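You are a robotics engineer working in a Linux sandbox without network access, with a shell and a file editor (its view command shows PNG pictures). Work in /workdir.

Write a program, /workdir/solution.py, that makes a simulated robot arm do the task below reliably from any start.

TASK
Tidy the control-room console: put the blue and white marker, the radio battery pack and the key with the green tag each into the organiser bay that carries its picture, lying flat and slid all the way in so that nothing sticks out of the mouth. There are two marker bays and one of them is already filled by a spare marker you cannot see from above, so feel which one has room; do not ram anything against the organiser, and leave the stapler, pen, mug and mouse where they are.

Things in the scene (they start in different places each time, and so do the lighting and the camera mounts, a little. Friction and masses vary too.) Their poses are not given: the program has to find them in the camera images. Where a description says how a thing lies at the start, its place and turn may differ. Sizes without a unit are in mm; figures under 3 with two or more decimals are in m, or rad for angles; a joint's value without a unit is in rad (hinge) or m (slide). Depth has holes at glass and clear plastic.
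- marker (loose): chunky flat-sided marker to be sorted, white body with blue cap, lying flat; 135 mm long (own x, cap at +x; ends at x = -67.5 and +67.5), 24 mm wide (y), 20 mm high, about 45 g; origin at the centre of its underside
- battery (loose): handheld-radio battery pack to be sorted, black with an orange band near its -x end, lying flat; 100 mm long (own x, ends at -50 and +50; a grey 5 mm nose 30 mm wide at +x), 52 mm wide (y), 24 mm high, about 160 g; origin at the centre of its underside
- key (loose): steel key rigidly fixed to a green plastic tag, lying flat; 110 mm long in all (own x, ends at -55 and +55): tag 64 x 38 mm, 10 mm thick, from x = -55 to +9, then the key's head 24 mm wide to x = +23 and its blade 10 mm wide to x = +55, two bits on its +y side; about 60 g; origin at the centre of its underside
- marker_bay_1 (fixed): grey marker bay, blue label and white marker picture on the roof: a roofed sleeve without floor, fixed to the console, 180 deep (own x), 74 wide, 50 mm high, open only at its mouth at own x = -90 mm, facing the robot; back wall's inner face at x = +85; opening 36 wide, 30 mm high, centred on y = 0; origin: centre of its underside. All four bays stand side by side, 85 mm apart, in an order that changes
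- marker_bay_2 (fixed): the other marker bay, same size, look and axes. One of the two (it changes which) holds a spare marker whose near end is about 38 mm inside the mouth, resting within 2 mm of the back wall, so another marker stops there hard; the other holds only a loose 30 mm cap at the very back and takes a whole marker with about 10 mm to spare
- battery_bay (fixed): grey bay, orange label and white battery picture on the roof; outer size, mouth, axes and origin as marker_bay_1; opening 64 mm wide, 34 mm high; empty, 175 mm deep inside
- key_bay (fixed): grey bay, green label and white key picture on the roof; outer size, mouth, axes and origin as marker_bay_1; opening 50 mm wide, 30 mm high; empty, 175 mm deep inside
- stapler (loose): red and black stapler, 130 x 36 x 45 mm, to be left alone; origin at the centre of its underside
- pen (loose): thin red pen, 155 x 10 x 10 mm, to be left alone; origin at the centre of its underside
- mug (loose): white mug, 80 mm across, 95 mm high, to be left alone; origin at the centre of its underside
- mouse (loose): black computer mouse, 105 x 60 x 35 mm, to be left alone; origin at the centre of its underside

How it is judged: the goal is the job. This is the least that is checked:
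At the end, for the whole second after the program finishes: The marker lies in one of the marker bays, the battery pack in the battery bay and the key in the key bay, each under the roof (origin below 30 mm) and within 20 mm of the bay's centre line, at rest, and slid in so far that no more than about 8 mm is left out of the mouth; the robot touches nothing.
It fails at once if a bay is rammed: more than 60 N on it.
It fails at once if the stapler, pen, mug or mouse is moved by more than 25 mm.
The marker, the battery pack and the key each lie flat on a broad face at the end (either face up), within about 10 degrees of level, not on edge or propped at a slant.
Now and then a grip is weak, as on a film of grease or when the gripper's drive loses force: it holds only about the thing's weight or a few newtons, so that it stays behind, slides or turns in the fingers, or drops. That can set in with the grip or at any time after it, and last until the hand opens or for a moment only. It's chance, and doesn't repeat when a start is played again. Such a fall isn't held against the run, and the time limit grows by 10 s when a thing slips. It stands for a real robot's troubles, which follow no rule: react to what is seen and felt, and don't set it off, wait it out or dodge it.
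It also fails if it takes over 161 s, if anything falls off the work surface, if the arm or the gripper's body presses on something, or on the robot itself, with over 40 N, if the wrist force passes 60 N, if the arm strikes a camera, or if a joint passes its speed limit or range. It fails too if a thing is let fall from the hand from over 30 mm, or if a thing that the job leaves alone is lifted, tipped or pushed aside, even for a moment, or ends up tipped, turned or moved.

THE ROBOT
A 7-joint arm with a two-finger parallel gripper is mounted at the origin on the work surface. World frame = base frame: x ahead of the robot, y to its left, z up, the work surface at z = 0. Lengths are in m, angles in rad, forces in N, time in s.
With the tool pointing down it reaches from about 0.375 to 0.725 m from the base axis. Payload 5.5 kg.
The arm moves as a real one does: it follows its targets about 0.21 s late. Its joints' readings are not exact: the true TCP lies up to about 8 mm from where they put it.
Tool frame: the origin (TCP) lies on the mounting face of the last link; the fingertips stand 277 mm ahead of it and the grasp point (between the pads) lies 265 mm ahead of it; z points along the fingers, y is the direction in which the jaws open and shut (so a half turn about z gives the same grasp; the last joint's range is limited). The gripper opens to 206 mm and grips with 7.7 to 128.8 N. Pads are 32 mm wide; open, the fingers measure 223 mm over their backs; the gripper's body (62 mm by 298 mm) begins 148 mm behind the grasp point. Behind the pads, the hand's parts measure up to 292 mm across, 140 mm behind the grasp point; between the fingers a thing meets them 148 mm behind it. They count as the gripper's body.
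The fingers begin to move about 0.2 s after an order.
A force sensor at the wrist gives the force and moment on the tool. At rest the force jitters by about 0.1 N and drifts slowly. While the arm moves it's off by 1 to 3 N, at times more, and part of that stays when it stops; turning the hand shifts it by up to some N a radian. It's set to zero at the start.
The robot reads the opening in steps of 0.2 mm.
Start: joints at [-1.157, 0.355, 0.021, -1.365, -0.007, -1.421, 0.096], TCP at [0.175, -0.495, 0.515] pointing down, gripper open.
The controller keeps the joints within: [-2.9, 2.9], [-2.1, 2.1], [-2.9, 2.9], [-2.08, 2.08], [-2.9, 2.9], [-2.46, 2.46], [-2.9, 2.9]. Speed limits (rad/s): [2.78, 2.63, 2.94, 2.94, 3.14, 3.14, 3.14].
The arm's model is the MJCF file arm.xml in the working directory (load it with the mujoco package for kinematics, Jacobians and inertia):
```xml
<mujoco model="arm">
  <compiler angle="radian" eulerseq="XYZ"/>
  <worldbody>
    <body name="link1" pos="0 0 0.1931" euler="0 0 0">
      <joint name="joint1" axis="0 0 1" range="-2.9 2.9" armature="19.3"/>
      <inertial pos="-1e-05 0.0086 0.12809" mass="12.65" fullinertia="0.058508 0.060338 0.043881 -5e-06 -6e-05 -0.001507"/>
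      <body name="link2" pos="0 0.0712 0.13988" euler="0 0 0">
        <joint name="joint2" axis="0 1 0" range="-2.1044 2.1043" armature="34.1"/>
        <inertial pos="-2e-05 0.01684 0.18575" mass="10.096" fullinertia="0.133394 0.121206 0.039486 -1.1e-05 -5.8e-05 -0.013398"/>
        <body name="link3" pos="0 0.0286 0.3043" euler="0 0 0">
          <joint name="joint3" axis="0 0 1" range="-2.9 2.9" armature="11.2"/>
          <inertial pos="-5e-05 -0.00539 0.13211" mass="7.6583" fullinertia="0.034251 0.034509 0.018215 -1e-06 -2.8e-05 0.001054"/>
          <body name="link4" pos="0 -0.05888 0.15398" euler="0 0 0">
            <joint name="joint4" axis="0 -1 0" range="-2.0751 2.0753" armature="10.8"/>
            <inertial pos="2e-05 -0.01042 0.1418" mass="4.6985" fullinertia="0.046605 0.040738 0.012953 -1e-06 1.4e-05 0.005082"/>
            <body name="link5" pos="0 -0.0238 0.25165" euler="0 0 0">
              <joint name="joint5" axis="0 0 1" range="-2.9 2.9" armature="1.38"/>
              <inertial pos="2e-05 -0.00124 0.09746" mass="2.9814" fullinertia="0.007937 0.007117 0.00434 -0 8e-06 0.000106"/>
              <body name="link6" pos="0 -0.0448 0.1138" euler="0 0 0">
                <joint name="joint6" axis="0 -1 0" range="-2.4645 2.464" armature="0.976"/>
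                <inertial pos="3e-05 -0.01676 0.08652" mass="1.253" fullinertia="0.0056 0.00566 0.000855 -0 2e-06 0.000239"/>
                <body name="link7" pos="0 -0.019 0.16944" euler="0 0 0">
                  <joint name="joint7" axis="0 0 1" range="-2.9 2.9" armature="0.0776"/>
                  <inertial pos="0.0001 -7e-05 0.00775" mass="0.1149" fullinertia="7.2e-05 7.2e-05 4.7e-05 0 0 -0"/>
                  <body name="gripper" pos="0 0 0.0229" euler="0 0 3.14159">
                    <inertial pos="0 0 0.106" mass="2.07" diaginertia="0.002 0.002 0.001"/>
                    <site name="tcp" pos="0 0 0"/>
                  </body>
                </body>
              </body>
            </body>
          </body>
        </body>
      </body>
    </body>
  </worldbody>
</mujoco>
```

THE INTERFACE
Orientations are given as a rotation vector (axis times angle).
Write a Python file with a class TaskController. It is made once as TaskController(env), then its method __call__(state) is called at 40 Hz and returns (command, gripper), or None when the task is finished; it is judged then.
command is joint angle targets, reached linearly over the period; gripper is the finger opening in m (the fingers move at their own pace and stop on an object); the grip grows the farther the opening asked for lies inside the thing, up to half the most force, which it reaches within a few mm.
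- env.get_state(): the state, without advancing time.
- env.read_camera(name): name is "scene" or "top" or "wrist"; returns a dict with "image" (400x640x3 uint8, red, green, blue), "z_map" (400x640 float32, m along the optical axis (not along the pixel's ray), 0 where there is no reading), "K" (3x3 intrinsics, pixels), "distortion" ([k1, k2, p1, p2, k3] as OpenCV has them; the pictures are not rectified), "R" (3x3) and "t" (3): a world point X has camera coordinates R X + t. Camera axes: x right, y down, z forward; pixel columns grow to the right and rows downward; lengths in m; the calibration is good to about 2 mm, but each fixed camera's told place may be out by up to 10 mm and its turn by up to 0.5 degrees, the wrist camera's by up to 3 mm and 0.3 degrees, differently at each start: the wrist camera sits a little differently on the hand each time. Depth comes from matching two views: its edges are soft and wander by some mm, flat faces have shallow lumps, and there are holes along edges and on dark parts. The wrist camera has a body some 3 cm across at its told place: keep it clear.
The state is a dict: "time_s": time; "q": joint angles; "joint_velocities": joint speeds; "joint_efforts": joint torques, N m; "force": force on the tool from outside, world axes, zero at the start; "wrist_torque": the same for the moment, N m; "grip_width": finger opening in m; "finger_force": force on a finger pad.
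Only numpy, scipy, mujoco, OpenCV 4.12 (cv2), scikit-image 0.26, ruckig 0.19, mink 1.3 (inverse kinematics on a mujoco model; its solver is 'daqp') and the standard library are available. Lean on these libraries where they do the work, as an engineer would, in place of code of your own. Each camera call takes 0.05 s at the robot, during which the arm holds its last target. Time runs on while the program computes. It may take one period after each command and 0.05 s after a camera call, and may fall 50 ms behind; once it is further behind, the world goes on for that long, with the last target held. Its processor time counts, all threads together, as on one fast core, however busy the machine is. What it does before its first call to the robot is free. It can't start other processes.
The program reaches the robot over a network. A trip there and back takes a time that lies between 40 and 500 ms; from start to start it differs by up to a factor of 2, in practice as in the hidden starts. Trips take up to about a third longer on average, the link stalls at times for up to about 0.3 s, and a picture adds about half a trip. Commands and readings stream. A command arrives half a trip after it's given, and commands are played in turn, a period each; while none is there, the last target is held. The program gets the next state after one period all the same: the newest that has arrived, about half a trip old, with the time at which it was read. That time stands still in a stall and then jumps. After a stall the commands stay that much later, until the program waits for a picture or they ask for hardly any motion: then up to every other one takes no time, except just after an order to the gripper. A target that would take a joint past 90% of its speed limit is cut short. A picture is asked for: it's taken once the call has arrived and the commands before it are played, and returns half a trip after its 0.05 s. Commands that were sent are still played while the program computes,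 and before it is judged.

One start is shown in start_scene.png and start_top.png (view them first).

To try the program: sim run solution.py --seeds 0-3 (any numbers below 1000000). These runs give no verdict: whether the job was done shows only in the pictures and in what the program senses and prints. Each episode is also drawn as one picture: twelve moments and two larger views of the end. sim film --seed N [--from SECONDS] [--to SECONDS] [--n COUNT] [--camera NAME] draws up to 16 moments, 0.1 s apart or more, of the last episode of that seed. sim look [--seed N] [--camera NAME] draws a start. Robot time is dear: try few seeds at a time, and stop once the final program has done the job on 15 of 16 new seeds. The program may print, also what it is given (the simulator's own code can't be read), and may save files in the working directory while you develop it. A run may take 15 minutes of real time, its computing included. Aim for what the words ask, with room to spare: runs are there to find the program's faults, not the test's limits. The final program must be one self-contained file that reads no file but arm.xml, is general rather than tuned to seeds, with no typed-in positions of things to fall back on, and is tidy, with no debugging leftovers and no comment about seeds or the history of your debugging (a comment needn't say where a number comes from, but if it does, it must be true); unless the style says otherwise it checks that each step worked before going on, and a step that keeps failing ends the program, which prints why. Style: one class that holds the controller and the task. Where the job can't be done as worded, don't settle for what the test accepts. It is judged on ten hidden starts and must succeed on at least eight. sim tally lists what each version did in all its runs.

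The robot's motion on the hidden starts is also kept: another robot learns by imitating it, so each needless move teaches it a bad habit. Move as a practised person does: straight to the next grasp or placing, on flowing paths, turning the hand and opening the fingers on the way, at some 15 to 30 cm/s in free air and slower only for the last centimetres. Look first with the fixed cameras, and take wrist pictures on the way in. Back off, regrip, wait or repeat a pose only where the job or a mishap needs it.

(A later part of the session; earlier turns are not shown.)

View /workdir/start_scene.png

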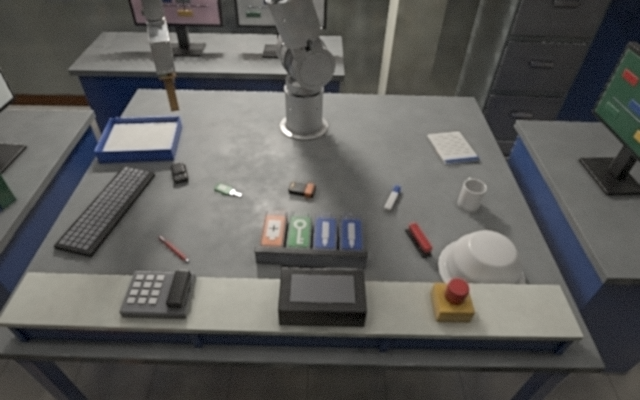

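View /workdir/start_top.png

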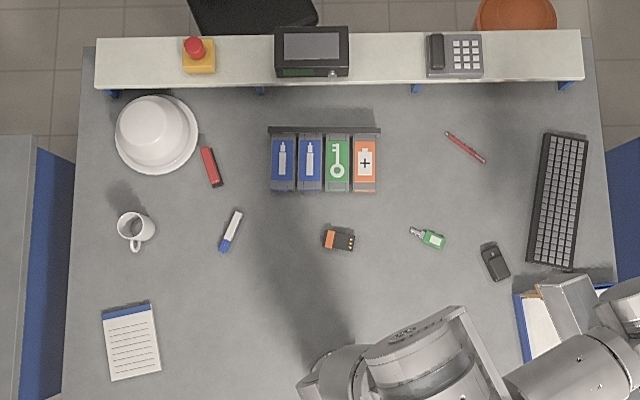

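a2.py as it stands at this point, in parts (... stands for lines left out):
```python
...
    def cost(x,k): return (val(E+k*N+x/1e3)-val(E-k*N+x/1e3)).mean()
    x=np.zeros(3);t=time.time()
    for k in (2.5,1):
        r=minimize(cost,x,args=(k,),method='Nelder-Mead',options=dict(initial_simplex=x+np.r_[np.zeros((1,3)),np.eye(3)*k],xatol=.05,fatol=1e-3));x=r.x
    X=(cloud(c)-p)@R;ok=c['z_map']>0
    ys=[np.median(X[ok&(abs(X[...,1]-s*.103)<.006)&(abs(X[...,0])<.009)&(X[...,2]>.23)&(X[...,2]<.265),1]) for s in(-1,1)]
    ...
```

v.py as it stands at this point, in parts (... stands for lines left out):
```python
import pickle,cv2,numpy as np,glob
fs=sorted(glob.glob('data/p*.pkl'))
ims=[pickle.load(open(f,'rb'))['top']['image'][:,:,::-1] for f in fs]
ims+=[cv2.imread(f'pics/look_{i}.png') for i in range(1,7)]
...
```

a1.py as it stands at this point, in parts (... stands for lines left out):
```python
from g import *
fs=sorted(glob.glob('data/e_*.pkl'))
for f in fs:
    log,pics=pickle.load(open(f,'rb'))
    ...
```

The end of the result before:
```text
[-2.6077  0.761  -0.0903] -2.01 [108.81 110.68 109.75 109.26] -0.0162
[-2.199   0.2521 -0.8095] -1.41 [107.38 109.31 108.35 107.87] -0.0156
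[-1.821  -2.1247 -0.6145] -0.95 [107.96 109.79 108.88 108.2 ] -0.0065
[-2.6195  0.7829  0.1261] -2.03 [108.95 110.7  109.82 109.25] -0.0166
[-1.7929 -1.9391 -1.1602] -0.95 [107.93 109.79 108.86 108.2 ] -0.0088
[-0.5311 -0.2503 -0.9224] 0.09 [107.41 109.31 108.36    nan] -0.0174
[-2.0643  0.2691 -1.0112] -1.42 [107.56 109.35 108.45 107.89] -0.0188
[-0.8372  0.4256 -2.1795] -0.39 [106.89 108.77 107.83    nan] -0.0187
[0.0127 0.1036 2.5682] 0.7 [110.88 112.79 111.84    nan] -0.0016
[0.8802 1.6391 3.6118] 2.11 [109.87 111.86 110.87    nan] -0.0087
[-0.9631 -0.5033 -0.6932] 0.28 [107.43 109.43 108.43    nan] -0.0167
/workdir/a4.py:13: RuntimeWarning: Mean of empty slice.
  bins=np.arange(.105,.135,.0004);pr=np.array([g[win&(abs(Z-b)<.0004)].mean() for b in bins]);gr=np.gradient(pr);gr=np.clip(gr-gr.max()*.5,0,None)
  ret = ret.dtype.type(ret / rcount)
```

```bash
cd /workdir; cat > solution.py <<'E'
"""Sort the marker, the battery pack and the key into the bays of the organiser.

The top camera gives the layout.  Each thing is then gripped across its width, behind its
middle, led into its bay as far as the fingers allow, put down, and pushed home with the
shut fingers.  Wrist pictures on the way give the last millimetres and check each step.

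A flat pose is (x, y, yaw).  A hand pose is (x, y, z, yaw, tilt) of the point between the
fingertips: yaw is the heading of the wrist camera's side, and tilt swings the fingertips
that way.  A box is (x from, x to, half width) in the frame of a flat pose.
"""
from itertools import permutations
from types import SimpleNamespace

import cv2
import mink
import mujoco
import numpy as np
import ruckig
from scipy.optimize import minimize
from scipy.spatial.transform import Rotation

DT = 0.025

# The hand, in the tool frame.
FINGER_LENGTH = 0.277
FINGER_THICKNESS = 0.0085
PAD_HALF = 0.016
HOUSING_FACE = 0.031        # x of the housing's face on the camera's side
HOUSING_EDGE = 0.1102       # z at which the wrist camera sees that face end

# The things, in their own frames.  body and colour: the stretch of x that has the full height
# and that shows the hue; grip: how far behind the middle the pads go; tips: the fingertips'
# height over the console in that grip; tilt: the hand's tilt at the end of the push.
THINGS = {
    "marker": SimpleNamespace(half=0.0675, width=0.024, height=0.020, body=(-0.0675, 0.0675),
                              colour=(0.0275, 0.0675), hue=(100, 126), grip=0.026, tips=0.005,
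                              tilt=0.24, either_way=True),
    "battery": SimpleNamespace(half=0.050, width=0.052, height=0.024, body=(-0.050, 0.045),
                               colour=(-0.044, -0.020), hue=(5, 17), grip=0.014, tips=0.006,
                               tilt=0.24, either_way=True),
    "key": SimpleNamespace(half=0.055, width=0.038, height=0.010, body=(-0.055, 0.009),
                           colour=(-0.055, 0.009), hue=(45, 78), grip=0.028, tips=0.0025,
                           tilt=0.14, either_way=False),
}
BLADE = (0.012, 0.052, 0.006)

# The organiser, whose pose is the middle of the row of mouths, x pointing inwards.
BAY_OFFSETS = 0.085 * np.array([-1.5, -0.5, 0.5, 1.5])
BAY_HEIGHT = 0.050
LIP_HEIGHT = 0.030          # the lowest roof over an opening
ORGANISER = (0.0, 0.200, 0.180)
ROOF = (0.0, 0.170, 0.037)
LABEL = (0.025, 0.162, 0.032)
STRIP = (-0.003, 0.0, 0.032)  # the coloured strip over a mouth
STRIP_HEIGHT = 0.046
SPARE_DEPTH = 0.038

# How the job is done.
FAST, NEAR, SLIDE, CREEP = 0.28, 0.15, 0.07, 0.014
LOOK_HEIGHT = 0.080
STAND_OFF = 0.018           # between a carried thing and the mouth
HOVER = 0.0035              # under a thing that is led into a bay
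JAW_PLAY = 0.009            # on each side of a thing between the open fingers
SQUEEZE = 0.001             # light, so that a thing that meets a stop slides in the fingers
PUSH_OPENING = 0.006
CONTACT_FORCE = 6.0
NEAREST_REACH = 0.415
TRIES = 4


def wrap(angle):
    return (angle + np.pi) % (2 * np.pi) - np.pi


def axes(yaw):
    """The x and y axes of a flat pose, as rows."""
    return np.array([[np.cos(yaw), np.sin(yaw)], [-np.sin(yaw), np.cos(yaw)]])


def shifted(pose, ahead, left=0.0):
    return np.r_[pose[:2] + np.array([ahead, left]) @ axes(pose[2]), pose[2]]


def to_local(pose, points):
    return (points[..., :2] - pose[:2]) @ axes(pose[2]).T


def to_world(pose, points):
    return pose[:2] + points @ axes(pose[2])


def inside(pose, box, points, margin=0.0):
    x, y = np.moveaxis(to_local(pose, points), -1, 0)
    return (x > box[0] - margin) & (x < box[1] + margin) & (abs(y) < box[2] + margin)


def grid(box, step=0.002, left=0.0):
    """Points that cover a box evenly."""
    def centres(low, high):
        edges = np.linspace(low, high, max(1, round((high - low) / step)) + 1)
        return (edges[1:] + edges[:-1]) / 2
    return np.dstack(np.meshgrid(centres(*box[:2]), left + centres(-box[2], box[2]))).reshape(-1, 2)


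def outline(thing):
    return -thing.half, thing.half, thing.width / 2


class TaskController:
    def __init__(self, env):
        cv2.setNumThreads(1)
        self.env = env
        self.model = mujoco.MjModel.from_xml_path("arm.xml")
        self.data = mujoco.MjData(self.model)
        self.ik = mink.Configuration(self.model)
        self.tool_task = mink.FrameTask("tcp", "site", position_cost=100.0, orientation_cost=5.0)
        self.elbow_task = mink.PostureTask(self.model, [1e-3, 1e-3, 0.1, 1e-3, 1e-3, 1e-3, 1e-3])
        self.limits = [mink.ConfigurationLimit(self.model, min_distance_from_limits=0.02)]

        self.state = env.get_state()
        self.ik.update(self.state["q"])
        self.pose = self._felt_pose()           # the hand pose last commanded
        self.home = self.pose.copy()
        self.opening = self.state["grip_width"]
        self.floor = 0.0                        # z at which the fingertips would touch the console
        self.rays = {}
        self.camera_shift = np.zeros(3)         # the wrist camera's mounting error, camera axes
        self.tip_in_camera = None

        self.loose = {}                         # flat poses of the things still to be sorted
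        self.stowed = {}                        # the bay of each thing that is done
        self.organiser = None
        self.bay_kinds = []
        self.full_bays = set()
        self.fixtures = None                    # points on everything else on the console
        self.registered = False
        self.reach = 0.0                        # from the pads' middle to the held thing's front
        self.held_width = 0.0
        self.task = self._run()

    def __call__(self, state):
        self.state = state
        try:
            return next(self.task, None)
        except RuntimeError as reason:
            self._say(f"giving up: {reason}")
            return None

    def _say(self, text):
        print(f"[{self.state['time_s']:5.1f} s] {text}")

    # ------------------------------------------------------------------ the task

    def _run(self):
        self._calibrate_wrist_camera()
        self._survey()
        mishaps = dict.fromkeys(THINGS, 0)
        name = None
        while self.loose:
            name = name or self._choose_next()
            trouble = yield from self._sort(name)
            if trouble is None:
                name = None
                continue
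            self._say(f"{name}: {trouble}")
            mishaps[name] += 1
            if mishaps[name] > TRIES:
                yield from self._move(self._rise())
                raise RuntimeError(f"the {name} keeps failing ({trouble})")
        yield from self._inspect()
        self._say("all three things are in their bays")

    def _sort(self, name):
        """Take one thing to its bay, or out of the way.  Returns what went wrong, if anything."""
        trouble = yield from self._pick(name)
        while trouble is None:
            bays = self._open_bays(name)
            if not bays:
                return (yield from self._park(name))
            bay = min(bays, key=lambda b: np.linalg.norm(self._mouth(b)[:2] - self.pose[:2]))
            trouble = (yield from self._present(name, bay)) or (yield from self._insert(name, bay))
            if trouble is None and bay not in self.full_bays:
                return (yield from self._push_home(name, bay))
        return trouble

    def _pick(self, name):
        thing = THINGS[name]
        for _ in range(TRIES):
            grip = shifted(self._leading(name, self.loose[name]), -thing.grip)
            yield from self._travel(grip, thing.width + 2 * JAW_PLAY)
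            view = self._look("wrist")
            found = self._find(view, name, self.loose[name])
            if found is None:
                yield from self._search(name)
                continue
            self._register(found[:2] - self.loose[name][:2])
            self.loose[name] = found
            lead = self._leading(name, found)
            if np.linalg.norm(lead[:2] - grip[:2]) < 0.07 and abs(wrap(lead[2] - grip[2])) < 0.5:
                break
        else:
            return "it is not where it was seen"

        behind, play = self._choose_grip(view, name, lead)
        grip = shifted(lead, -behind)
        self.opening = thing.width + 2 * play
        yield from self._move((self._hand(grip, thing.height + 0.025), NEAR),
                              (self._hand(grip, thing.tips), 0.10))
        self.opening = thing.width - SQUEEZE
        gripped = yield from self._wait(1.6, lambda: self.state["finger_force"] > 4.0
                                        and self.state["grip_width"] < thing.width + 0.0012)
        self.held_width = min(self.state["grip_width"], thing.width)
        self.reach = thing.half + behind
        if not gripped:
            yield from self._let_go(name)
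            return "the fingers did not get a proper hold"
        return None

    def _present(self, name, bay):
        """Carry the held thing to a mouth, and see how the two stand to each other."""
        thing = THINGS[name]
        if not (yield from self._carry(name, shifted(self._mouth(bay), -STAND_OFF - self.reach))):
            return "it slipped out of the fingers"
        view = self._look("wrist")
        self._refine_organiser(view)
        hand = view.hand
        lift = view.tip_height - thing.tips
        guess = shifted(hand, self.reach - thing.half)
        ways = [guess, guess + [0, 0, np.pi]] if thing.either_way else [guess]
        seen, quality = self._fit_thing(view, name, ways, lift)
        self.loose[name] = seen if quality > 0.5 else guess
        ahead, aside = to_local(hand, seen)
        ends = [self._height_over(view, seen, (x - 0.004, x + 0.004, 0.005), lift + thing.height)
                for x in (thing.body[0] + 0.010, thing.body[1] - 0.010)]
        front = ends[1] if np.cos(seen[2] - hand[2]) > 0 else ends[0]
        if (quality > 0.5 and abs(aside) < 0.003 and abs(np.sin(seen[2] - hand[2])) < 0.06
                and abs(front - lift - thing.height) < 0.003
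                and ahead + thing.half > self._least_reach(name)):
            self.reach = ahead + thing.half
            return None
        yield from self._put_down(name, shifted(hand, -0.010))
        return "it has shifted in the fingers"

    def _insert(self, name, bay):
        """Lead the held thing into a bay and put it down there, or back out if the bay is full."""
        thing = THINGS[name]
        mouth = self._mouth(bay)

        def at(depth, lift=HOVER):
            return self._hand(shifted(mouth, depth - self.reach), thing.tips + lift)

        deepest = self.reach - PAD_HALF - 0.008
        entry = [(at(-0.008), NEAR)]
        finish = [(at(deepest - 0.008), SLIDE), (at(deepest, 0.0007), SLIDE)]
        resists = self._resistance(mouth[2], CONTACT_FORCE)
        if name == "marker" and not self.full_bays:
            free = ((yield from self._move(*entry, (at(SPARE_DEPTH - 0.005), SLIDE),
                                           (at(SPARE_DEPTH + 0.007), CREEP), stop=resists))
                    and (yield from self._settle(stop=resists)))
            entry = []
        else:
            free = True
        if free and (yield from self._move(*entry, *finish, stop=resists)):
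            return None

        depth = to_local(mouth, self._felt_pose())[0] + self.reach
        if name == "marker" and not self.full_bays and depth > SPARE_DEPTH - 0.008:
            self._say("this marker bay holds the spare")
            self.full_bays.add(bay)
            return None
        yield from self._put_down(name, shifted(mouth, -STAND_OFF - self.reach))
        return "it met something on the way in"

    def _push_home(self, name, bay):
        """Let go of the thing that stands in the mouth, get behind it, and push it in."""
        thing = THINGS[name]
        mouth = self._mouth(bay)
        rear = to_local(mouth, self.pose)[0] + self.reach - 2 * thing.half
        self.opening = thing.width + 0.012
        yield from self._wait(0.15)
        yield from self._move((self._hand(shifted(mouth, rear - PAD_HALF - 0.008), thing.tips), NEAR))
        self.opening = PUSH_OPENING
        yield from self._wait(0.1)
        view = self._look("wrist")
        self._refine_organiser(view)
        out = self._sticking_out(view, name, bay)
        if abs(out + rear) > 0.007:
            middle = thing.half - out if out else rear
            self.loose[name] = shifted(self._mouth(bay), middle)
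            yield from self._let_go(name)
            return "it does not lie in the mouth as it was put"
        if not (yield from self._push(name, bay, out)):
            self.loose[name] = shifted(mouth, to_local(mouth, self.pose)[0] + PAD_HALF + thing.half)
            return "it would not slide in"
        self._say(f"{name} is in")
        del self.loose[name]
        self.stowed[name] = bay
        return None

    def _push(self, name, bay, out):
        """Push with the fingers' front edges, tilted so that the tips pass under the roof."""
        thing = THINGS[name]
        mouth = self._mouth(bay)
        tilt = np.clip((np.linalg.norm(mouth[:2]) - NEAREST_REACH - 0.020) / 0.47, 0.0, thing.tilt)

        def at(edge, share):
            rock = PAD_HALF * np.sin(share * tilt)
            return self._hand(shifted(mouth, edge - PAD_HALF), thing.tips + rock, share * tilt)

        edge_height = thing.tips + 2 * PAD_HALF * np.sin(tilt)
        end = (LIP_HEIGHT - edge_height) * np.tan(tilt) - 0.002
        resists = self._resistance(mouth[2], 2 * CONTACT_FORCE)
        done = ((yield from self._move((at(-min(0.008, out), 0.9), SLIDE), (at(end, 1.0), 0.025),
                                       stop=resists))
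                and (yield from self._settle(stop=resists)))
        if not done:
            yield from self._move((self._hand(shifted(self._flat(), -0.020), 0.010), NEAR))
        return done

    def _inspect(self):
        """Draw back, see that nothing sticks out of a mouth, and push again what does."""
        for _ in range(TRIES):
            sides = BAY_OFFSETS[list(self.stowed.values())]
            side = np.clip(to_local(self.organiser, self.pose)[1], sides.max() - 0.15, sides.min() + 0.15)
            above = self._hand(shifted(self.organiser, -0.10, side), LOOK_HEIGHT + 0.02)
            yield from self._move(self._rise(), (above, FAST))
            view = self._look("wrist")
            self._refine_organiser(view)
            out, name = max((self._sticking_out(view, n, b), n) for n, b in self.stowed.items())
            if out < 0.005:
                return
            self._say(f"{name} sticks out by {1000 * out:.0f} mm")
            behind = shifted(self._mouth(self.stowed[name]), -out - PAD_HALF - 0.010)
            yield from self._move((self._hand(behind, LOOK_HEIGHT), FAST),
                                  (self._hand(behind, THINGS[name].tips), 0.10))
            yield from self._push(name, self.stowed[name], out)
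        yield from self._move(self._rise())
        raise RuntimeError(f"the {name} will not go all the way in")

    def _park(self, name):
        """Put the held thing where it blocks no other thing's way into its bay."""
        thing = THINGS[name]
        lanes = [(self._mouth(b), self._lane(n)) for n in self.loose if n != name for b in self._bays(n)]
        cover = grid(outline(thing), 0.012)
        obstacles = self._obstacles(name)
        spots = [shifted(self.organiser, *p) for p in grid((-0.22, 0.0, 0.40), 0.02)]
        for spot in sorted(spots, key=lambda s: np.linalg.norm(s[:2] - self.pose[:2])):
            grip = shifted(spot, thing.half - self.reach)
            if (NEAREST_REACH < np.linalg.norm(grip[:2]) < 0.65
                    and not any(inside(*lane, to_world(spot, cover), 0.012).any() for lane in lanes)
                    and not inside(spot, outline(thing), obstacles, 0.030).any()):
                break
        else:
            yield from self._put_down(name, self._flat())
            raise RuntimeError(f"no room to put the {name} aside")
        self._say(f"{name}: the way to its bay is blocked, putting it aside")
        if not (yield from self._carry(name, grip)):
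            return "it slipped out of the fingers"
        yield from self._put_down(name, grip)
        return None

    def _carry(self, name, goal):
        """Move the grip to a flat pose, just above what lies on the way.  False if the thing is lost."""
        thing = THINGS[name]
        legs = self._withdraw(name)
        start = legs[-1][0] if legs else self.pose
        start, goal = start[[0, 1, 3]], self._hand(goal, 0.0)[[0, 1, 3]]
        box = (self.reach - 2 * thing.half, self.reach, thing.width / 2 + FINGER_THICKNESS)
        obstacles = self._obstacles(name)
        heights = [obstacles[inside(pose, box, obstacles, 0.010), 2].max(initial=0.0)
                   for pose in np.linspace(start, goal, 24)]
        height = thing.tips + max(0.025, max(heights) + 0.014)
        kept = yield from self._move(*legs, (self._hand(start, height), FAST), (self._hand(goal, height), FAST),
                                     stop=self._hand_is_empty, braking=0.2)
        if not kept:
            self.loose[name] = shifted(self.stopped_at[[0, 1, 3]], self.reach - thing.half)
        return kept

    def _withdraw(self, name):
        """The leg, if one is needed, that draws the held thing out of the mouth it is in."""
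        front = shifted(self._flat(), self.reach)
        if not inside(self.organiser, ORGANISER, front) or self.pose[2] - self.floor > LIP_HEIGHT:
            return []
        back = to_local(self.organiser, front)[0] + STAND_OFF
        return [(self.pose - np.r_[back * axes(self.organiser[2])[0], 0, 0, 0], 0.12)]

    def _put_down(self, name, grip):
        thing = THINGS[name]
        yield from self._move(*self._withdraw(name), (self._hand(grip, thing.tips + 0.010), NEAR),
                              (self._hand(grip, thing.tips + 0.001), 0.04))
        self.loose[name] = shifted(grip, self.reach - thing.half)
        yield from self._let_go(name)

    def _let_go(self, name):
        self.opening = THINGS[name].width + 2 * JAW_PLAY
        yield from self._wait(0.3)

    def _search(self, name):
        """Clear the top camera's view and find a thing that the wrist camera did not."""
        yield from self._move(self._rise(), (self.home, FAST))
        yield from self._settle()
        found = self._find(self._look("top"), name)
        if found is None:
            raise RuntimeError(f"cannot find the {name}")
        self.loose[name] = found

    # ------------------------------------------------------------------ planning

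    def _mouth(self, bay):
        return shifted(self.organiser, 0.0, BAY_OFFSETS[bay])

    def _bays(self, name):
        return [b for b, kind in enumerate(self.bay_kinds) if kind == name and b not in self.full_bays]

    @staticmethod
    def _lane(name):
        """The box before a mouth that a thing and the open fingers need."""
        thing = THINGS[name]
        return (-STAND_OFF - 2 * thing.half - 0.012, 0.0,
                thing.width / 2 + JAW_PLAY + FINGER_THICKNESS + 0.005)

    @staticmethod
    def _least_reach(name):
        """How far a thing must stand out of the fingers to be led safely into its bay."""
        return PAD_HALF + 0.008 + (SPARE_DEPTH + 0.016 if name == "marker" else 0.020)

    def _open_bays(self, name, present=None):
        """The bays for a thing that no other loose thing lies in front of."""
        others = [to_world(self.loose[n], grid(outline(THINGS[n]), 0.004))
                  for n in (self.loose if present is None else present) if n != name]
        return [b for b in self._bays(name)
                if not any(inside(self._mouth(b), self._lane(name), p).any() for p in others)]

    def _choose_next(self):
        """The first thing of the order with the fewest blocked bays and the shortest way."""
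        def cost(order):
            total, here = 0.0, self.pose[:2]
            for i, name in enumerate(order):
                bays = self._bays(name)
                total += 10.0 * (1 - len(self._open_bays(name, order[i:])) / len(bays))
                mouth = np.mean([self._mouth(b)[:2] for b in bays], axis=0)
                total += np.linalg.norm(self.loose[name][:2] - here)
                here = mouth
            return total
        return min(permutations(self.loose), key=cost)[0]

    def _leading(self, name, pose):
        """A thing's pose with x towards the end that is to go into the bay first."""
        if THINGS[name].either_way and np.cos(pose[2] - self.organiser[2]) < 0:
            return pose + [0, 0, np.pi]
        return pose

    def _choose_grip(self, view, name, lead):
        """How far behind its middle to grip a thing, and with what play, so that the fingers land free."""
        thing = THINGS[name]
        for play in (JAW_PLAY, 0.004):
            for behind in thing.grip + np.array([0.0, 0.010, -0.010, 0.020]):
                side = thing.width / 2 + play + FINGER_THICKNESS / 2 + 0.002
                landing = np.vstack([grid((-PAD_HALF - 0.002, PAD_HALF + 0.002, FINGER_THICKNESS / 2),
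                                          left=s * side) for s in (-1, 1)])
                points = to_world(shifted(lead, -behind), landing)
                heights = self._sample(self._layer(view, view.height, lead, thing.height), points)
                if (np.mean((heights > 0.007) & (heights < 0.060)) < 0.10
                        and not inside(self.organiser, ORGANISER, points, 0.002).any()):
                    return behind, play
        raise RuntimeError(f"no room for the fingers beside the {name}")

    def _obstacles(self, name):
        """Points, with their heights, on everything but the named thing."""
        points = [self.fixtures]
        for other, pose in self.loose.items():
            if other != name:
                cover = to_world(pose, grid(outline(THINGS[other]), 0.006))
                points.append(np.c_[cover, np.full(len(cover), THINGS[other].height)])
        cover = to_world(self.organiser, grid(ORGANISER, 0.008))
        return np.vstack(points + [np.c_[cover, np.full(len(cover), BAY_HEIGHT)]])

    # ------------------------------------------------------------------ seeing

    def _rays(self, name, shot):
        """Each pixel's ray at unit depth, in camera axes."""
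        if name not in self.rays:
            rows, columns = shot["z_map"].shape
            pixels = np.dstack(np.meshgrid(np.arange(columns), np.arange(rows))).astype(np.float32)
            flat = cv2.undistortPoints(pixels.reshape(-1, 1, 2), shot["K"], shot["distortion"])
            self.rays[name] = np.dstack([flat.reshape(rows, columns, 2), np.ones((rows, columns), np.float32)])
        return self.rays[name]

    def _calibrate_wrist_camera(self):
        """Find how the wrist camera sits on the hand from where it sees the pads and the housing."""
        shot = self.env.read_camera("wrist")
        origin, turn = self._tool_frame(self.state["q"])
        to_tool = turn.T @ shot["R"].T
        eye = turn.T @ (-shot["R"].T @ shot["t"] - origin)
        rays = self._rays("wrist", shot) @ to_tool.T
        depth = shot["z_map"]
        x, y, z = np.moveaxis(eye + rays * depth[..., None], -1, 0)

        pads = (abs(x) < 0.009) & (z > 0.230) & (z < 0.265)
        pads = [pads & (abs(y - side * self.state["grip_width"] / 2) < 0.006) for side in (-1, 1)]
        housing = (abs(x - HOUSING_FACE) < 0.006) & (abs(y) < 0.040) & (z < HOUSING_EDGE)
        if min(part.sum() for part in (*pads, housing)) < 50:
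            raise RuntimeError("the wrist camera does not see the hand")
        face = np.median(x[housing])
        rows, columns = np.nonzero(housing)
        window = np.s_[rows.min() - 40:, columns.min():columns.max()]
        on_face = eye[2] + rays[window][..., 2] / rays[window][..., 0] * (face - eye[0])
        last_on = np.where((depth[window] > 0) & (depth[window] < 0.15), on_face, 0.0).max(axis=0)
        first_off = np.where(depth[window] > 0.30, on_face, 1.0).min(axis=0)
        error = np.array([face - HOUSING_FACE, np.mean([np.median(y[pad]) for pad in pads]),
                          (np.median(last_on) + np.median(first_off)) / 2 - HOUSING_EDGE])
        self.camera_shift = to_tool.T @ error
        self.tip_in_camera = to_tool.T @ ([0, 0, FINGER_LENGTH] - eye + error)
        self.heading_in_camera = to_tool[0]

    def _look(self, name):
        """Take a picture, and level it so that the console is the plane z = 0."""
        shot = self.env.read_camera(name)
        R, t, depth, rays = shot["R"], shot["t"], shot["z_map"], self._rays(name, shot)
        if name == "wrist":
            t = t + self.camera_shift
        pivot = ((self.tip_in_camera if name == "wrist" else 0.0) - t) @ R

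        points = ((rays[::5, ::5] * depth[::5, ::5, None]).reshape(-1, 3) - t) @ R
        points = points[abs(points[:, 2]) < 0.03]
        basis = np.c_[points[:, :2] - pivot[:2], np.ones(len(points))]
        plane = np.array([0.0, 0.0, np.median(points[:, 2])])
        for band in (0.010, 0.005, 0.0025) if name == "wrist" else (0.015, 0.008, 0.006):
            flat = abs(points[:, 2] - basis @ plane) < band
            plane = np.linalg.lstsq(basis[flat], points[flat, 2], rcond=None)[0]
        level = Rotation.from_rotvec([-plane[1], plane[0], 0.0]).as_matrix()
        eye = level @ (-t @ R - pivot) + pivot - [0, 0, plane[2]]
        R = R @ level.T

        height = np.where(depth > 0, eye[2] + depth * (rays @ R[:, 2].astype(np.float32)), np.nan)
        height = height.astype(np.float32)
        grey = np.median(shot["image"][::8, ::8][abs(height[::8, ::8]) < 0.005], axis=0)
        image = cv2.transform(shot["image"], np.diag(grey.mean() / grey))
        view = SimpleNamespace(R=R, eye=eye, K=shot["K"], distortion=shot["distortion"], rays=rays,
                               depth=depth, height=height, image=image, colours={})
        if name == "wrist":
            heading = self.heading_in_camera @ R
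            view.hand = np.r_[pivot[:2], np.arctan2(heading[1], heading[0])]
            view.tip_height = pivot[2] - plane[2]
            self.floor = plane[2]
        return view

    @staticmethod
    def _colour(view, name):
        """Per pixel, from -1 for grey or another hue to +1 for a thing's own colour."""
        if name not in view.colours:
            hue, saturation, value = cv2.split(cv2.cvtColor(view.image, cv2.COLOR_RGB2HSV))
            value = value.astype(np.float32)
            low, high = THINGS[name].hue
            strength = ((hue >= low) & (hue <= high)) * saturation * (value / (value + 15))
            view.colours[name] = np.minimum(strength / 42 - 1, 1)
        return view.colours[name]

    @staticmethod
    def _layer(view, picture, centre, height, half=0.13, step=0.001):
        """A picture redrawn as a square map of the level plane at a height; NaN where out of view."""
        corner = centre[:2] - half
        to_camera = view.R @ np.array([[step, 0, corner[0] - view.eye[0]],
                                       [0, step, corner[1] - view.eye[1]],
                                       [0, 0, height - view.eye[2]]])
        size = round(2 * half / step)
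        maps = cv2.initUndistortRectifyMap(view.K, view.distortion, np.linalg.inv(to_camera), np.eye(3),
                                           (size, size), cv2.CV_32FC1)
        values = cv2.remap(picture, *maps, cv2.INTER_LINEAR, borderValue=np.nan)
        return SimpleNamespace(values=values, corner=corner, step=step)

    @staticmethod
    def _sample(layer, points):
        where = ((points - layer.corner) / layer.step).astype(np.float32)
        return cv2.remap(layer.values, where[None], None, cv2.INTER_LINEAR)[0]

    def _height_over(self, view, pose, box, height):
        """The height of what is seen in a box that is thought to be at the given height."""
        seen = self._sample(self._layer(view, view.height, pose, height), to_world(pose, grid(box, 0.001)))
        seen = seen[np.isfinite(seen)]
        return np.median(seen) if len(seen) else np.nan

    def _evidence(self, view, picture, centre, height, hidden_above, half=0.13):
        """A smooth map of a -1..+1 picture that is 0 where something higher hides the plane."""
        layer = self._layer(view, picture, centre, height, half)
        hidden = self._layer(view, view.height, centre, height, half).values > hidden_above
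        hidden = cv2.dilate(hidden.astype(np.uint8), np.ones((7, 7), np.uint8)) > 0
        layer.values = cv2.GaussianBlur(np.where(hidden, 0, np.nan_to_num(layer.values)), (0, 0), 1.0)
        return layer

    def _score(self, template, pose):
        return sum(weight * self._sample(layer, to_world(pose, points)).sum()
                   for layer, points, weight in template)

    def _fit(self, template, pose, span):
        """The flat pose near a given one at which a template covers the most evidence."""
        unit = np.array([0.001, 0.001, 0.015])
        simplex = span / 0.001 * np.vstack([np.zeros(3), np.eye(3)])
        best = minimize(lambda move: -self._score(template, pose + move * unit), np.zeros(3),
                        method="Nelder-Mead", options=dict(initial_simplex=simplex, xatol=0.15, fatol=np.inf))
        return pose + best.x * unit

    def _fit_thing(self, view, name, guesses, lift=0.0):
        """Fit a thing's shape and colour, from the best of some guesses.  Returns pose and quality."""
        thing = THINGS[name]
        top = lift + thing.height
        centre = np.mean(guesses, axis=0)
        raised = np.clip(4 * view.height / top - 2, -1, 1)
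        shape = self._evidence(view, raised, centre, top, top + 0.022)
        colour = self._evidence(view, self._colour(view, name), centre, top, top + 0.022)
        body = grid((*thing.body, thing.width / 2))
        template = [(shape, body, 1.0), (colour, grid((*thing.colour, thing.width / 2)), 2.0)]
        pose = self._fit(template, max(guesses, key=lambda g: self._score(template, g)), 0.004)
        if not thing.either_way and lift == 0.0:
            pose = self._face_blade(view, pose)
        cover = self._sample(shape, to_world(pose, body))
        return pose, cover.sum() / max(abs(cover).sum(), 0.25 * len(cover))

    def _face_blade(self, view, pose):
        """The key's tag fits both ways round; its blade is at the end that shows more edges."""
        grey = cv2.cvtColor(view.image, cv2.COLOR_RGB2GRAY).astype(np.float32)
        edges = np.hypot(cv2.Sobel(grey, -1, 1, 0), cv2.Sobel(grey, -1, 0, 1))
        edges = self._evidence(view, edges, pose, 0.005, 0.020)
        other = shifted(pose, sum(THINGS["key"].body)) + [0, 0, np.pi]
        return max((pose, other), key=lambda p: np.median(self._sample(edges, to_world(p, grid(BLADE)))))

    def _points(self, view, mask):
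        """The world points of the masked pixels that have a depth."""
        mask = mask & (view.depth > 0)
        return view.eye + (view.rays[mask] * view.depth[mask, None]) @ view.R

    def _find(self, view, name, expected=None):
        """The flat pose of a thing lying on the console, or None."""
        thing = THINGS[name]
        patch = ((self._colour(view, name) > 0) & (view.height < 0.060)).astype(np.uint8)
        count, labels, stats, _ = cv2.connectedComponentsWithStats(
            cv2.morphologyEx(patch, cv2.MORPH_CLOSE, np.ones((5, 5), np.uint8)))
        full_area = (thing.colour[1] - thing.colour[0]) * thing.width
        areas = stats[:, cv2.CC_STAT_AREA] * (view.eye[2] / view.K[0, 0]) ** 2 / full_area
        fits = []
        for label in range(1, count):
            if not 0.3 < areas[label] < 3.0:
                continue
            centre = self._points(view, labels == label).mean(axis=0)
            if 0.33 < np.linalg.norm(centre[:2]) < 0.78 and not inside(self.organiser, ORGANISER, centre, 0.005):
                guesses = [shifted(np.r_[centre[:2], yaw], -np.mean(thing.colour))
                           for yaw in np.arange(0, 2 * np.pi, np.pi / 18)]
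                fits.append(self._fit_thing(view, name, guesses))
        if not fits and expected is not None:   # its coloured end may be under a roof
            fits.append(self._fit_thing(view, name, [expected, expected + [0, 0, np.pi]]))
        pose, quality = max(fits, key=lambda fit: fit[1], default=(None, 0.0))
        return pose if quality > 0.4 else None

    def _survey(self):
        """Find the organiser, the three things and all else from the top camera."""
        for _ in range(TRIES):
            view = self._look("top")
            if self._find_organiser(view):
                self.loose = {name: self._find(view, name) for name in THINGS}
                if all(pose is not None for pose in self.loose.values()):
                    break
        else:
            raise RuntimeError("the top camera does not show the organiser and all three things")
        smooth = cv2.medianBlur(np.nan_to_num(view.height), 5)
        coloured = cv2.cvtColor(cv2.blur(view.image, (3, 3)), cv2.COLOR_RGB2HSV)[..., 1] > 60
        points = self._points(view, ((smooth > 0.014) | coloured) & (view.height < 0.15))[::3]
        keep = (np.linalg.norm(points[:, :2], axis=1) < 0.85) & (points[:, 0] > 0.2) & (points[:, 2] > -0.02)
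        keep &= ~inside(self.organiser, ORGANISER, points, 0.012)
        for name, pose in self.loose.items():
            keep &= ~inside(pose, outline(THINGS[name]), points, 0.012)
        self.fixtures = points[keep]

    def _find_organiser(self, view):
        """Find the row of labels and read their order.  False if it is not what it should be."""
        colours = {name: self._colour(view, name) for name in THINGS}
        on_roof = (np.max(list(colours.values()), axis=0) > 0) & (abs(view.height - BAY_HEIGHT) < 0.012)
        count, labels = cv2.connectedComponents(cv2.dilate(on_roof.astype(np.uint8), np.ones((9, 9), np.uint8)))
        for label in np.argsort(-np.bincount(labels[on_roof], minlength=count))[:3]:
            points = self._points(view, on_roof & (labels == label))[:, :2].astype(np.float32)
            if len(points) < 100:
                continue
            centre, size, angle = cv2.minAreaRect(points)
            yaw = np.radians(angle) + (np.pi / 2 if size[0] > size[1] else 0.0)
            if axes(yaw)[0] @ centre < 0:
                yaw += np.pi
            self.organiser = shifted(np.r_[centre, wrap(yaw)], -np.mean(LABEL[:2]))
            layers = {n: self._evidence(view, c, self.organiser, BAY_HEIGHT, 0.08, 0.22) for n, c in colours.items()}
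            patches = [to_world(self._mouth(b), grid(LABEL)) for b in range(len(BAY_OFFSETS))]
            self.bay_kinds = [max(layers, key=lambda n: self._sample(layers[n], p).sum()) for p in patches]
            if sorted(self.bay_kinds) == ["battery", "key", "marker", "marker"]:
                template = [(layers[kind], grid(LABEL, 0.003, side), 1.0)
                            for kind, side in zip(self.bay_kinds, BAY_OFFSETS)]
                self.organiser = self._fit(template, self.organiser, 0.004)
                return True
        return False

    def _register(self, offset):
        """The first wrist picture shows how far the top camera's layout is out."""
        if not self.registered and np.linalg.norm(offset) < 0.03:
            for pose in (self.organiser, *self.loose.values()):
                pose[:2] += offset
            self.fixtures[:, :2] += offset
        self.registered = True

    def _refine_organiser(self, view):
        """Fit the roofs, then the labels and the strips over the mouths, to a wrist picture."""
        centre, half = self.organiser, 0.19
        roof = np.clip(2 - abs(view.height - BAY_HEIGHT) / 0.008, -1, 1)
        roof = self._evidence(view, roof, centre, BAY_HEIGHT, 0.066, half)
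        labels, strips = ({name: self._evidence(view, self._colour(view, name), centre, z, 0.066, half)
                           for name in THINGS} for z in (BAY_HEIGHT, STRIP_HEIGHT))
        roofs = np.vstack([grid((0.0, 0.05, ROOF[2]), 0.003, side) for side in BAY_OFFSETS])
        marks = []
        for kind, side in zip(self.bay_kinds, BAY_OFFSETS):
            marks += [(labels[kind], grid((LABEL[0], LABEL[0] + 0.016, LABEL[2]), 0.002, side), 1.0),
                      (strips[kind], grid(STRIP, 0.0015, side), 1.0)]
        pose = self._fit([(roof, roofs, 1.0)] + marks, self.organiser, 0.005)
        pose = self._fit(marks, pose, 0.001)
        seen = self._sample(roof, to_world(pose, roofs))
        if seen.sum() < 0.6 * abs(seen).sum() or seen.sum() < 100:
            raise RuntimeError("the wrist camera does not find the mouths")
        self.organiser = pose

    def _sticking_out(self, view, name, bay):
        """The length of a thing that lies before a mouth, from the heights along the bay's line."""
        thing = THINGS[name]
        mouth = self._mouth(bay)
        layer = self._layer(view, view.height, mouth, thing.height, 0.16)
        for distance in np.arange(0.008, 0.150, 0.001):
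            across = self._sample(layer, to_world(mouth, grid((-distance, -distance, 0.008))))
            if np.sum(across < thing.height / 2) > len(across) / 2 or np.any(across > 0.060):
                return distance if distance > 0.008 else 0.0
        return distance

    # ------------------------------------------------------------------ feeling

    def _tool_frame(self, q):
        self.data.qpos[:] = q
        mujoco.mj_kinematics(self.model, self.data)
        return self.data.site_xpos[0].copy(), self.data.site_xmat[0].reshape(3, 3).copy()

    def _felt_pose(self):
        """The hand pose by the newest joint readings."""
        origin, turn = self._tool_frame(self.state["q"])
        return np.r_[origin + FINGER_LENGTH * turn[:, 2], np.arctan2(turn[1, 0], turn[0, 0]), np.arcsin(turn[2, 0])]

    def _hand_is_empty(self):
        return self.state["finger_force"] < 1.0 and self.state["grip_width"] < self.held_width - SQUEEZE / 2

    def _resistance(self, yaw, limit):
        """A test for a force against a motion along a heading, counted from now."""
        rest = self.env.get_state()["force"]
        return lambda: (rest - self.state["force"])[:2] @ axes(yaw)[0] > limit

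    # ------------------------------------------------------------------ moving

    def _flat(self):
        return self.pose[[0, 1, 3]]

    def _hand(self, pose, height, tilt=0.0):
        """The hand pose at a height over a flat pose, with the wrist twisted at most half a turn."""
        bearing = np.arctan2(pose[1], pose[0])
        twist = wrap(pose[2] - bearing)
        now = self.pose[3] - np.arctan2(self.pose[1], self.pose[0])
        if abs(now + wrap(twist - now)) < np.pi + 0.25:
            twist = now + wrap(twist - now)
        return np.r_[pose[:2], self.floor + height, bearing + twist, tilt]

    def _rise(self):
        """The leg that takes the empty hand up, and away from a mouth that it has pushed into."""
        back = 0.035 if self.pose[4] > 0.01 else 0.0
        height = max(LOOK_HEIGHT - 0.015, self.pose[2] - self.floor)
        return self._hand(shifted(self._flat(), -back), height, self.pose[4] / 2), FAST

    def _travel(self, goal, opening):
        """Take the empty hand to where it looks down on a flat pose, opening it on the way."""
        yield from self._move(self._rise(), (self._hand(goal, LOOK_HEIGHT), FAST), opening=opening)

    def _command(self, pose):
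        turn = Rotation.from_euler("ZYX", [pose[3], -pose[4], np.pi]).as_matrix()
        self.tool_task.set_target(mink.SE3.from_rotation_and_translation(
            mink.SO3.from_matrix(turn), pose[:3] - FINGER_LENGTH * turn[:, 2]))
        # Towards half a turn the elbow swings out to make up for the last joint's range.
        twist = pose[3] - np.arctan2(pose[1], pose[0])
        posture = self.ik.q
        posture[2] = 0.45 * np.sign(twist) * max(0.0, abs(twist) - 2.0) ** 2
        self.elbow_task.set_target(posture)
        for _ in range(2):
            step = mink.solve_ik(self.ik, [self.tool_task, self.elbow_task], 1.0, "daqp", 1e-4, limits=self.limits)
            self.ik.integrate_inplace(step, 1.0)
        self.pose = pose
        return self.ik.q, self.opening

    def _move(self, *legs, stop=None, braking=0.0, opening=None):
        """Follow straight (hand pose, speed) legs, each starting while the one before slows down.

        Returns False if stop() came true, after slowing to rest within the braking time.
        An opening, if given, is ordered when the last leg starts.
        """
        start = last = self.pose
        plan, end, slowing = [], 0.0, 0.0
        for target, speed in legs:
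            length = np.linalg.norm((target - last) * [1, 1, 1, 0.15, 0.3])
            if length < 1e-4:
                continue
            job, profile = ruckig.InputParameter(1), ruckig.Trajectory(1)
            job.target_position, job.max_velocity = [length], [speed]
            job.max_acceleration, job.max_jerk = [0.7], [5.0]
            ruckig.Ruckig(1).calculate(job, profile)
            ramp = profile.duration - length / profile.at_time(profile.duration / 2)[1][0]
            begin = end - min(slowing, ramp)
            plan.append((begin, profile, (target - last) / length))
            end, last, slowing = begin + profile.duration, target, ramp

        clock, pace, stopped = 0.0, 1.0, False
        while clock < end:
            if not stopped and stop is not None and stop():
                stopped, self.stopped_at = True, self._felt_pose()
            if stopped:
                pace -= DT / max(braking, DT)
                if pace <= 0:
                    break
            clock += pace * DT
            if opening is not None and clock > plan[-1][0]:
                self.opening = opening
            yield self._command(start + sum(way * profile.at_time(np.clip(clock - begin, 0, profile.duration))[0][0]
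                                            for begin, profile, way in plan))
        return not stopped

    def _wait(self, seconds, until=None):
        """Hold still for a time, or until a test comes true.  Returns whether it did."""
        for _ in range(round(seconds / DT)):
            if until is not None and until():
                return True
            yield self.ik.q, self.opening
        return False

    def _settle(self, stop=lambda: False):
        """Wait for the readings to catch up with the commands.  Returns False if stop() came true."""
        yield from self._wait(1.5, lambda: stop() or np.linalg.norm(self._felt_pose()[:3] - self.pose[:3]) < 0.001)
        return not stop()
E
cat > off.py <<'E'
import pickle,glob,time,numpy as np,cv2,solution as S
np.set_printoptions(precision=4,suppress=True)
class Env:
    def __init__(s,st,c): s.st=st;s.c=c
    def get_state(s): return s.st
    def read_camera(s,n): return s.c[n]
def draw(im,view,pose,box,z,col=(0,0,255),k=1):
    P=S.to_world(pose,np.array([[box[0],-box[2]],[box[0],box[2]],[box[1],box[2]],[box[1],-box[2]]]));P=np.c_[P,[z]*4]
    uv=cv2.projectPoints(P,cv2.Rodrigues(view.R)[0],-view.R@view.eye,view.K,view.distortion)[0]
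    cv2.polylines(im,[((uv+.5)*k*16-8).astype('i4')],True,col,1,cv2.LINE_AA,4)
if __name__=='__main__':
  ims=[]
  for f in sorted(glob.glob('data/p*.pkl')):
    D=pickle.load(open(f,'rb'));c=S.TaskController(Env(D['state'],D))
    t=time.time();c._calibrate_wrist_camera();t1=time.time();c._survey();print(f,c.camera_shift,round(t1-t,2),round(time.time()-t1,2),c.organiser,c.bay_kinds,c._choose_next(),{n:c._open_bays(n) for n in c.loose},len(c.fixtures))
    v=c._look('top');im=cv2.resize(v.image[...,::-1],None,fx=2,fy=2)
    for n,p in c.loose.items(): draw(im,v,p,S.outline(S.THINGS[n]),S.THINGS[n].height,k=2)
    print('   ',[round(c._fit_thing(v,n,[p])[1],2) for n,p in c.loose.items()])
    for b in range(4): draw(im,v,c._mouth(b),S.LABEL,.05,k=2)
    ims.append(im[220:600,280:1040])
  cv2.imwrite('m.png',np.vstack([np.hstack(ims[i:i+2]) for i in range(0,8,2)]))
  for f in sorted(glob.glob('data/e_*.pkl')):
    log,pics=pickle.load(open(f,'rb'));D={'top':pics[0][1],'wrist':pics[1][1]};c=S.TaskController(Env(pics[1][2],D));c._calibrate_wrist_camera();c._survey()
    print(f,c.loose,c.organiser)
    for n,shot,*_ in pics[2:]:
        D['wrist']=shot;t=time.time();v=c._look('wrist');k=n.split('_')[0]
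        if k in c.loose: print(n,c._find(v,k),round(c.floor,4),round(time.time()-t,3))
        else:
            try:c._refine_organiser(v);print(n,c.organiser,round(c.floor,4),round(time.time()-t,3))
            except RuntimeError as e: print(n,e)
E
python off.py
```

View /workdir/m.png

```text
data/p0.pkl [0.0008 0.0021 0.    ] 0.03 0.08 [ 0.5713 -0.0842  0.0003] ['key', 'marker', 'battery', 'marker'] marker {'marker': [1, 3], 'battery': [], 'key': [0]} 1848
    [np.float32(0.93), np.float32(1.0), np.float32(0.93)]
data/p1.pkl [-0.0019  0.0012 -0.0011] 0.03 0.08 [0.5777 0.0407 0.0787] ['marker', 'key', 'marker', 'battery'] key {'marker': [0], 'battery': [], 'key': [1]} 2067
    [np.float32(0.96), np.float32(0.97), np.float32(0.98)]
data/p2.pkl [-0.0002  0.0003 -0.0018] 0.03 0.07 [ 0.6137 -0.0009  0.0231] ['battery', 'marker', 'key', 'marker'] battery {'marker': [3], 'battery': [0], 'key': [2]} 1961
    [np.float32(0.88), np.float32(0.7), np.float32(0.46)]
data/p3.pkl [ 0.0009  0.0018 -0.0014] 0.04 0.08 [ 0.5265 -0.0286 -0.0975] ['marker', 'key', 'battery', 'marker'] battery {'marker': [0, 3], 'battery': [2], 'key': []} 1875
    [np.float32(0.95), np.float32(0.93), np.float32(0.65)]
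data/p4.pkl [ 0.0009  0.0009 -0.0022] 0.04 0.07 [ 0.6131 -0.0108  0.1281] ['key', 'marker', 'battery', 'marker'] marker {'marker': [1, 3], 'battery': [], 'key': [0]} 1894
    [np.float32(0.8), np.float32(0.97), np.float32(0.98)]
data/p5.pkl [ 0.0001 -0.0011  0.0014] 0.05 0.08 [ 0.6074  0.0456 -0.1333] ['key', 'battery', 'marker', 'marker'] key {'marker': [2], 'battery': [], 'key': [0]} 1882
    [np.float32(0.91), np.float32(0.98), np.float32(0.91)]
data/p6.pkl [ 0.0007 -0.0022  0.0002] 0.05 0.07 [ 0.5755  0.1542 -0.0715] ['marker', 'key', 'marker', 'battery'] battery {'marker': [0, 2], 'battery': [3], 'key': []} 1807
    [np.float32(0.94), np.float32(0.98), np.float32(0.96)]
data/p7.pkl [-0.0006  0.0001 -0.0018] 0.05 0.07 [ 0.5804  0.0333 -0.0878] ['marker', 'battery', 'marker', 'key'] key {'marker': [0], 'battery': [1], 'key': [3]} 1860
    [np.float32(0.97), np.float32(0.97), np.float32(0.95)]
data/e_0.05201.pkl {'marker': array([ 0.4724, -0.0582,  6.1322]), 'battery': array([ 0.468 , -0.3526,  0.5211]), 'key': array([0.4746, 0.3879, 9.3312])} [ 0.5713 -0.0842  0.0003]
battery_moving [ 0.4628 -0.3509  0.4798] -0.0047 0.012
battery [ 0.4626 -0.3509  0.483 ] -0.0047 0.012
key_moving [0.4647 0.3893 3.0949] -0.0051 0.014
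key [0.4646 0.3892 3.0924] -0.0052 0.014
marker_moving [ 0.4641 -0.0569  6.1232] -0.0043 0.027
marker [ 0.4638 -0.057   6.1246] -0.0043 0.018
bay [ 0.565  -0.0826 -0.0001] -0.0042 0.031
bay2 [ 0.5648 -0.0832  0.0002] -0.0046 0.031
table [ 0.5635 -0.0844 -0.0038] -0.0041 0.036
touch [ 0.5637 -0.0834 -0.0009] -0.0042 0.029
open [ 0.5639 -0.0832 -0.0001] -0.004 0.03
data/e_0.06274.pkl {'marker': array([0.5668, 0.3847, 5.9302]), 'battery': array([ 0.4364, -0.012 ,  5.1677]), 'key': array([ 0.4822, -0.2494,  5.8814])} [ 0.5265 -0.0286 -0.0975]
battery_moving [ 0.4254 -0.0109  5.1483] -0.0033 0.019
battery [ 0.4255 -0.011   5.1444] -0.0033 0.019
key_moving [ 0.4756 -0.2473  5.9238] -0.0042 0.015
key [ 0.4754 -0.2475  5.9211] -0.0042 0.014
marker_moving [0.5549 0.3878 5.9165] -0.0057 0.011
marker [0.5553 0.3881 5.9149] -0.0058 0.011
bay [ 0.5192 -0.0267 -0.0876] -0.0038 0.033
bay2 [ 0.5193 -0.0256 -0.0851] -0.0043 0.031
table [ 0.5189 -0.0279 -0.0879] -0.0041 0.031
touch [ 0.5186 -0.0282 -0.0887] -0.0042 0.03
open [ 0.5191 -0.0274 -0.0893] -0.004 0.031
data/e_0.08945.pkl {'marker': array([ 0.4483, -0.2023,  4.4174]), 'battery': array([0.5237, 0.2673, 3.1655]), 'key': array([0.4738, 0.1338, 5.0731])} [0.5777 0.0407 0.0787]
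battery_moving [0.5225 0.2647 3.1395] -0.0046 0.012
battery [0.5224 0.2647 3.1392] -0.0047 0.011
key_moving [0.473  0.1309 5.0742] -0.0037 0.013
key [0.473  0.1305 5.0757] -0.0036 0.014
marker_moving [ 0.4507 -0.2036  4.4313] -0.0036 0.011
marker [ 0.4508 -0.2037  4.4286] -0.0037 0.011
bay [0.5803 0.0366 0.0801] -0.0041 0.032
bay2 [0.5805 0.0366 0.0818] -0.0043 0.03
table [0.5796 0.0369 0.079 ] -0.0038 0.029
touch the wrist camera does not find the mouths
open [0.5801 0.0372 0.0829] -0.0037 0.029
```

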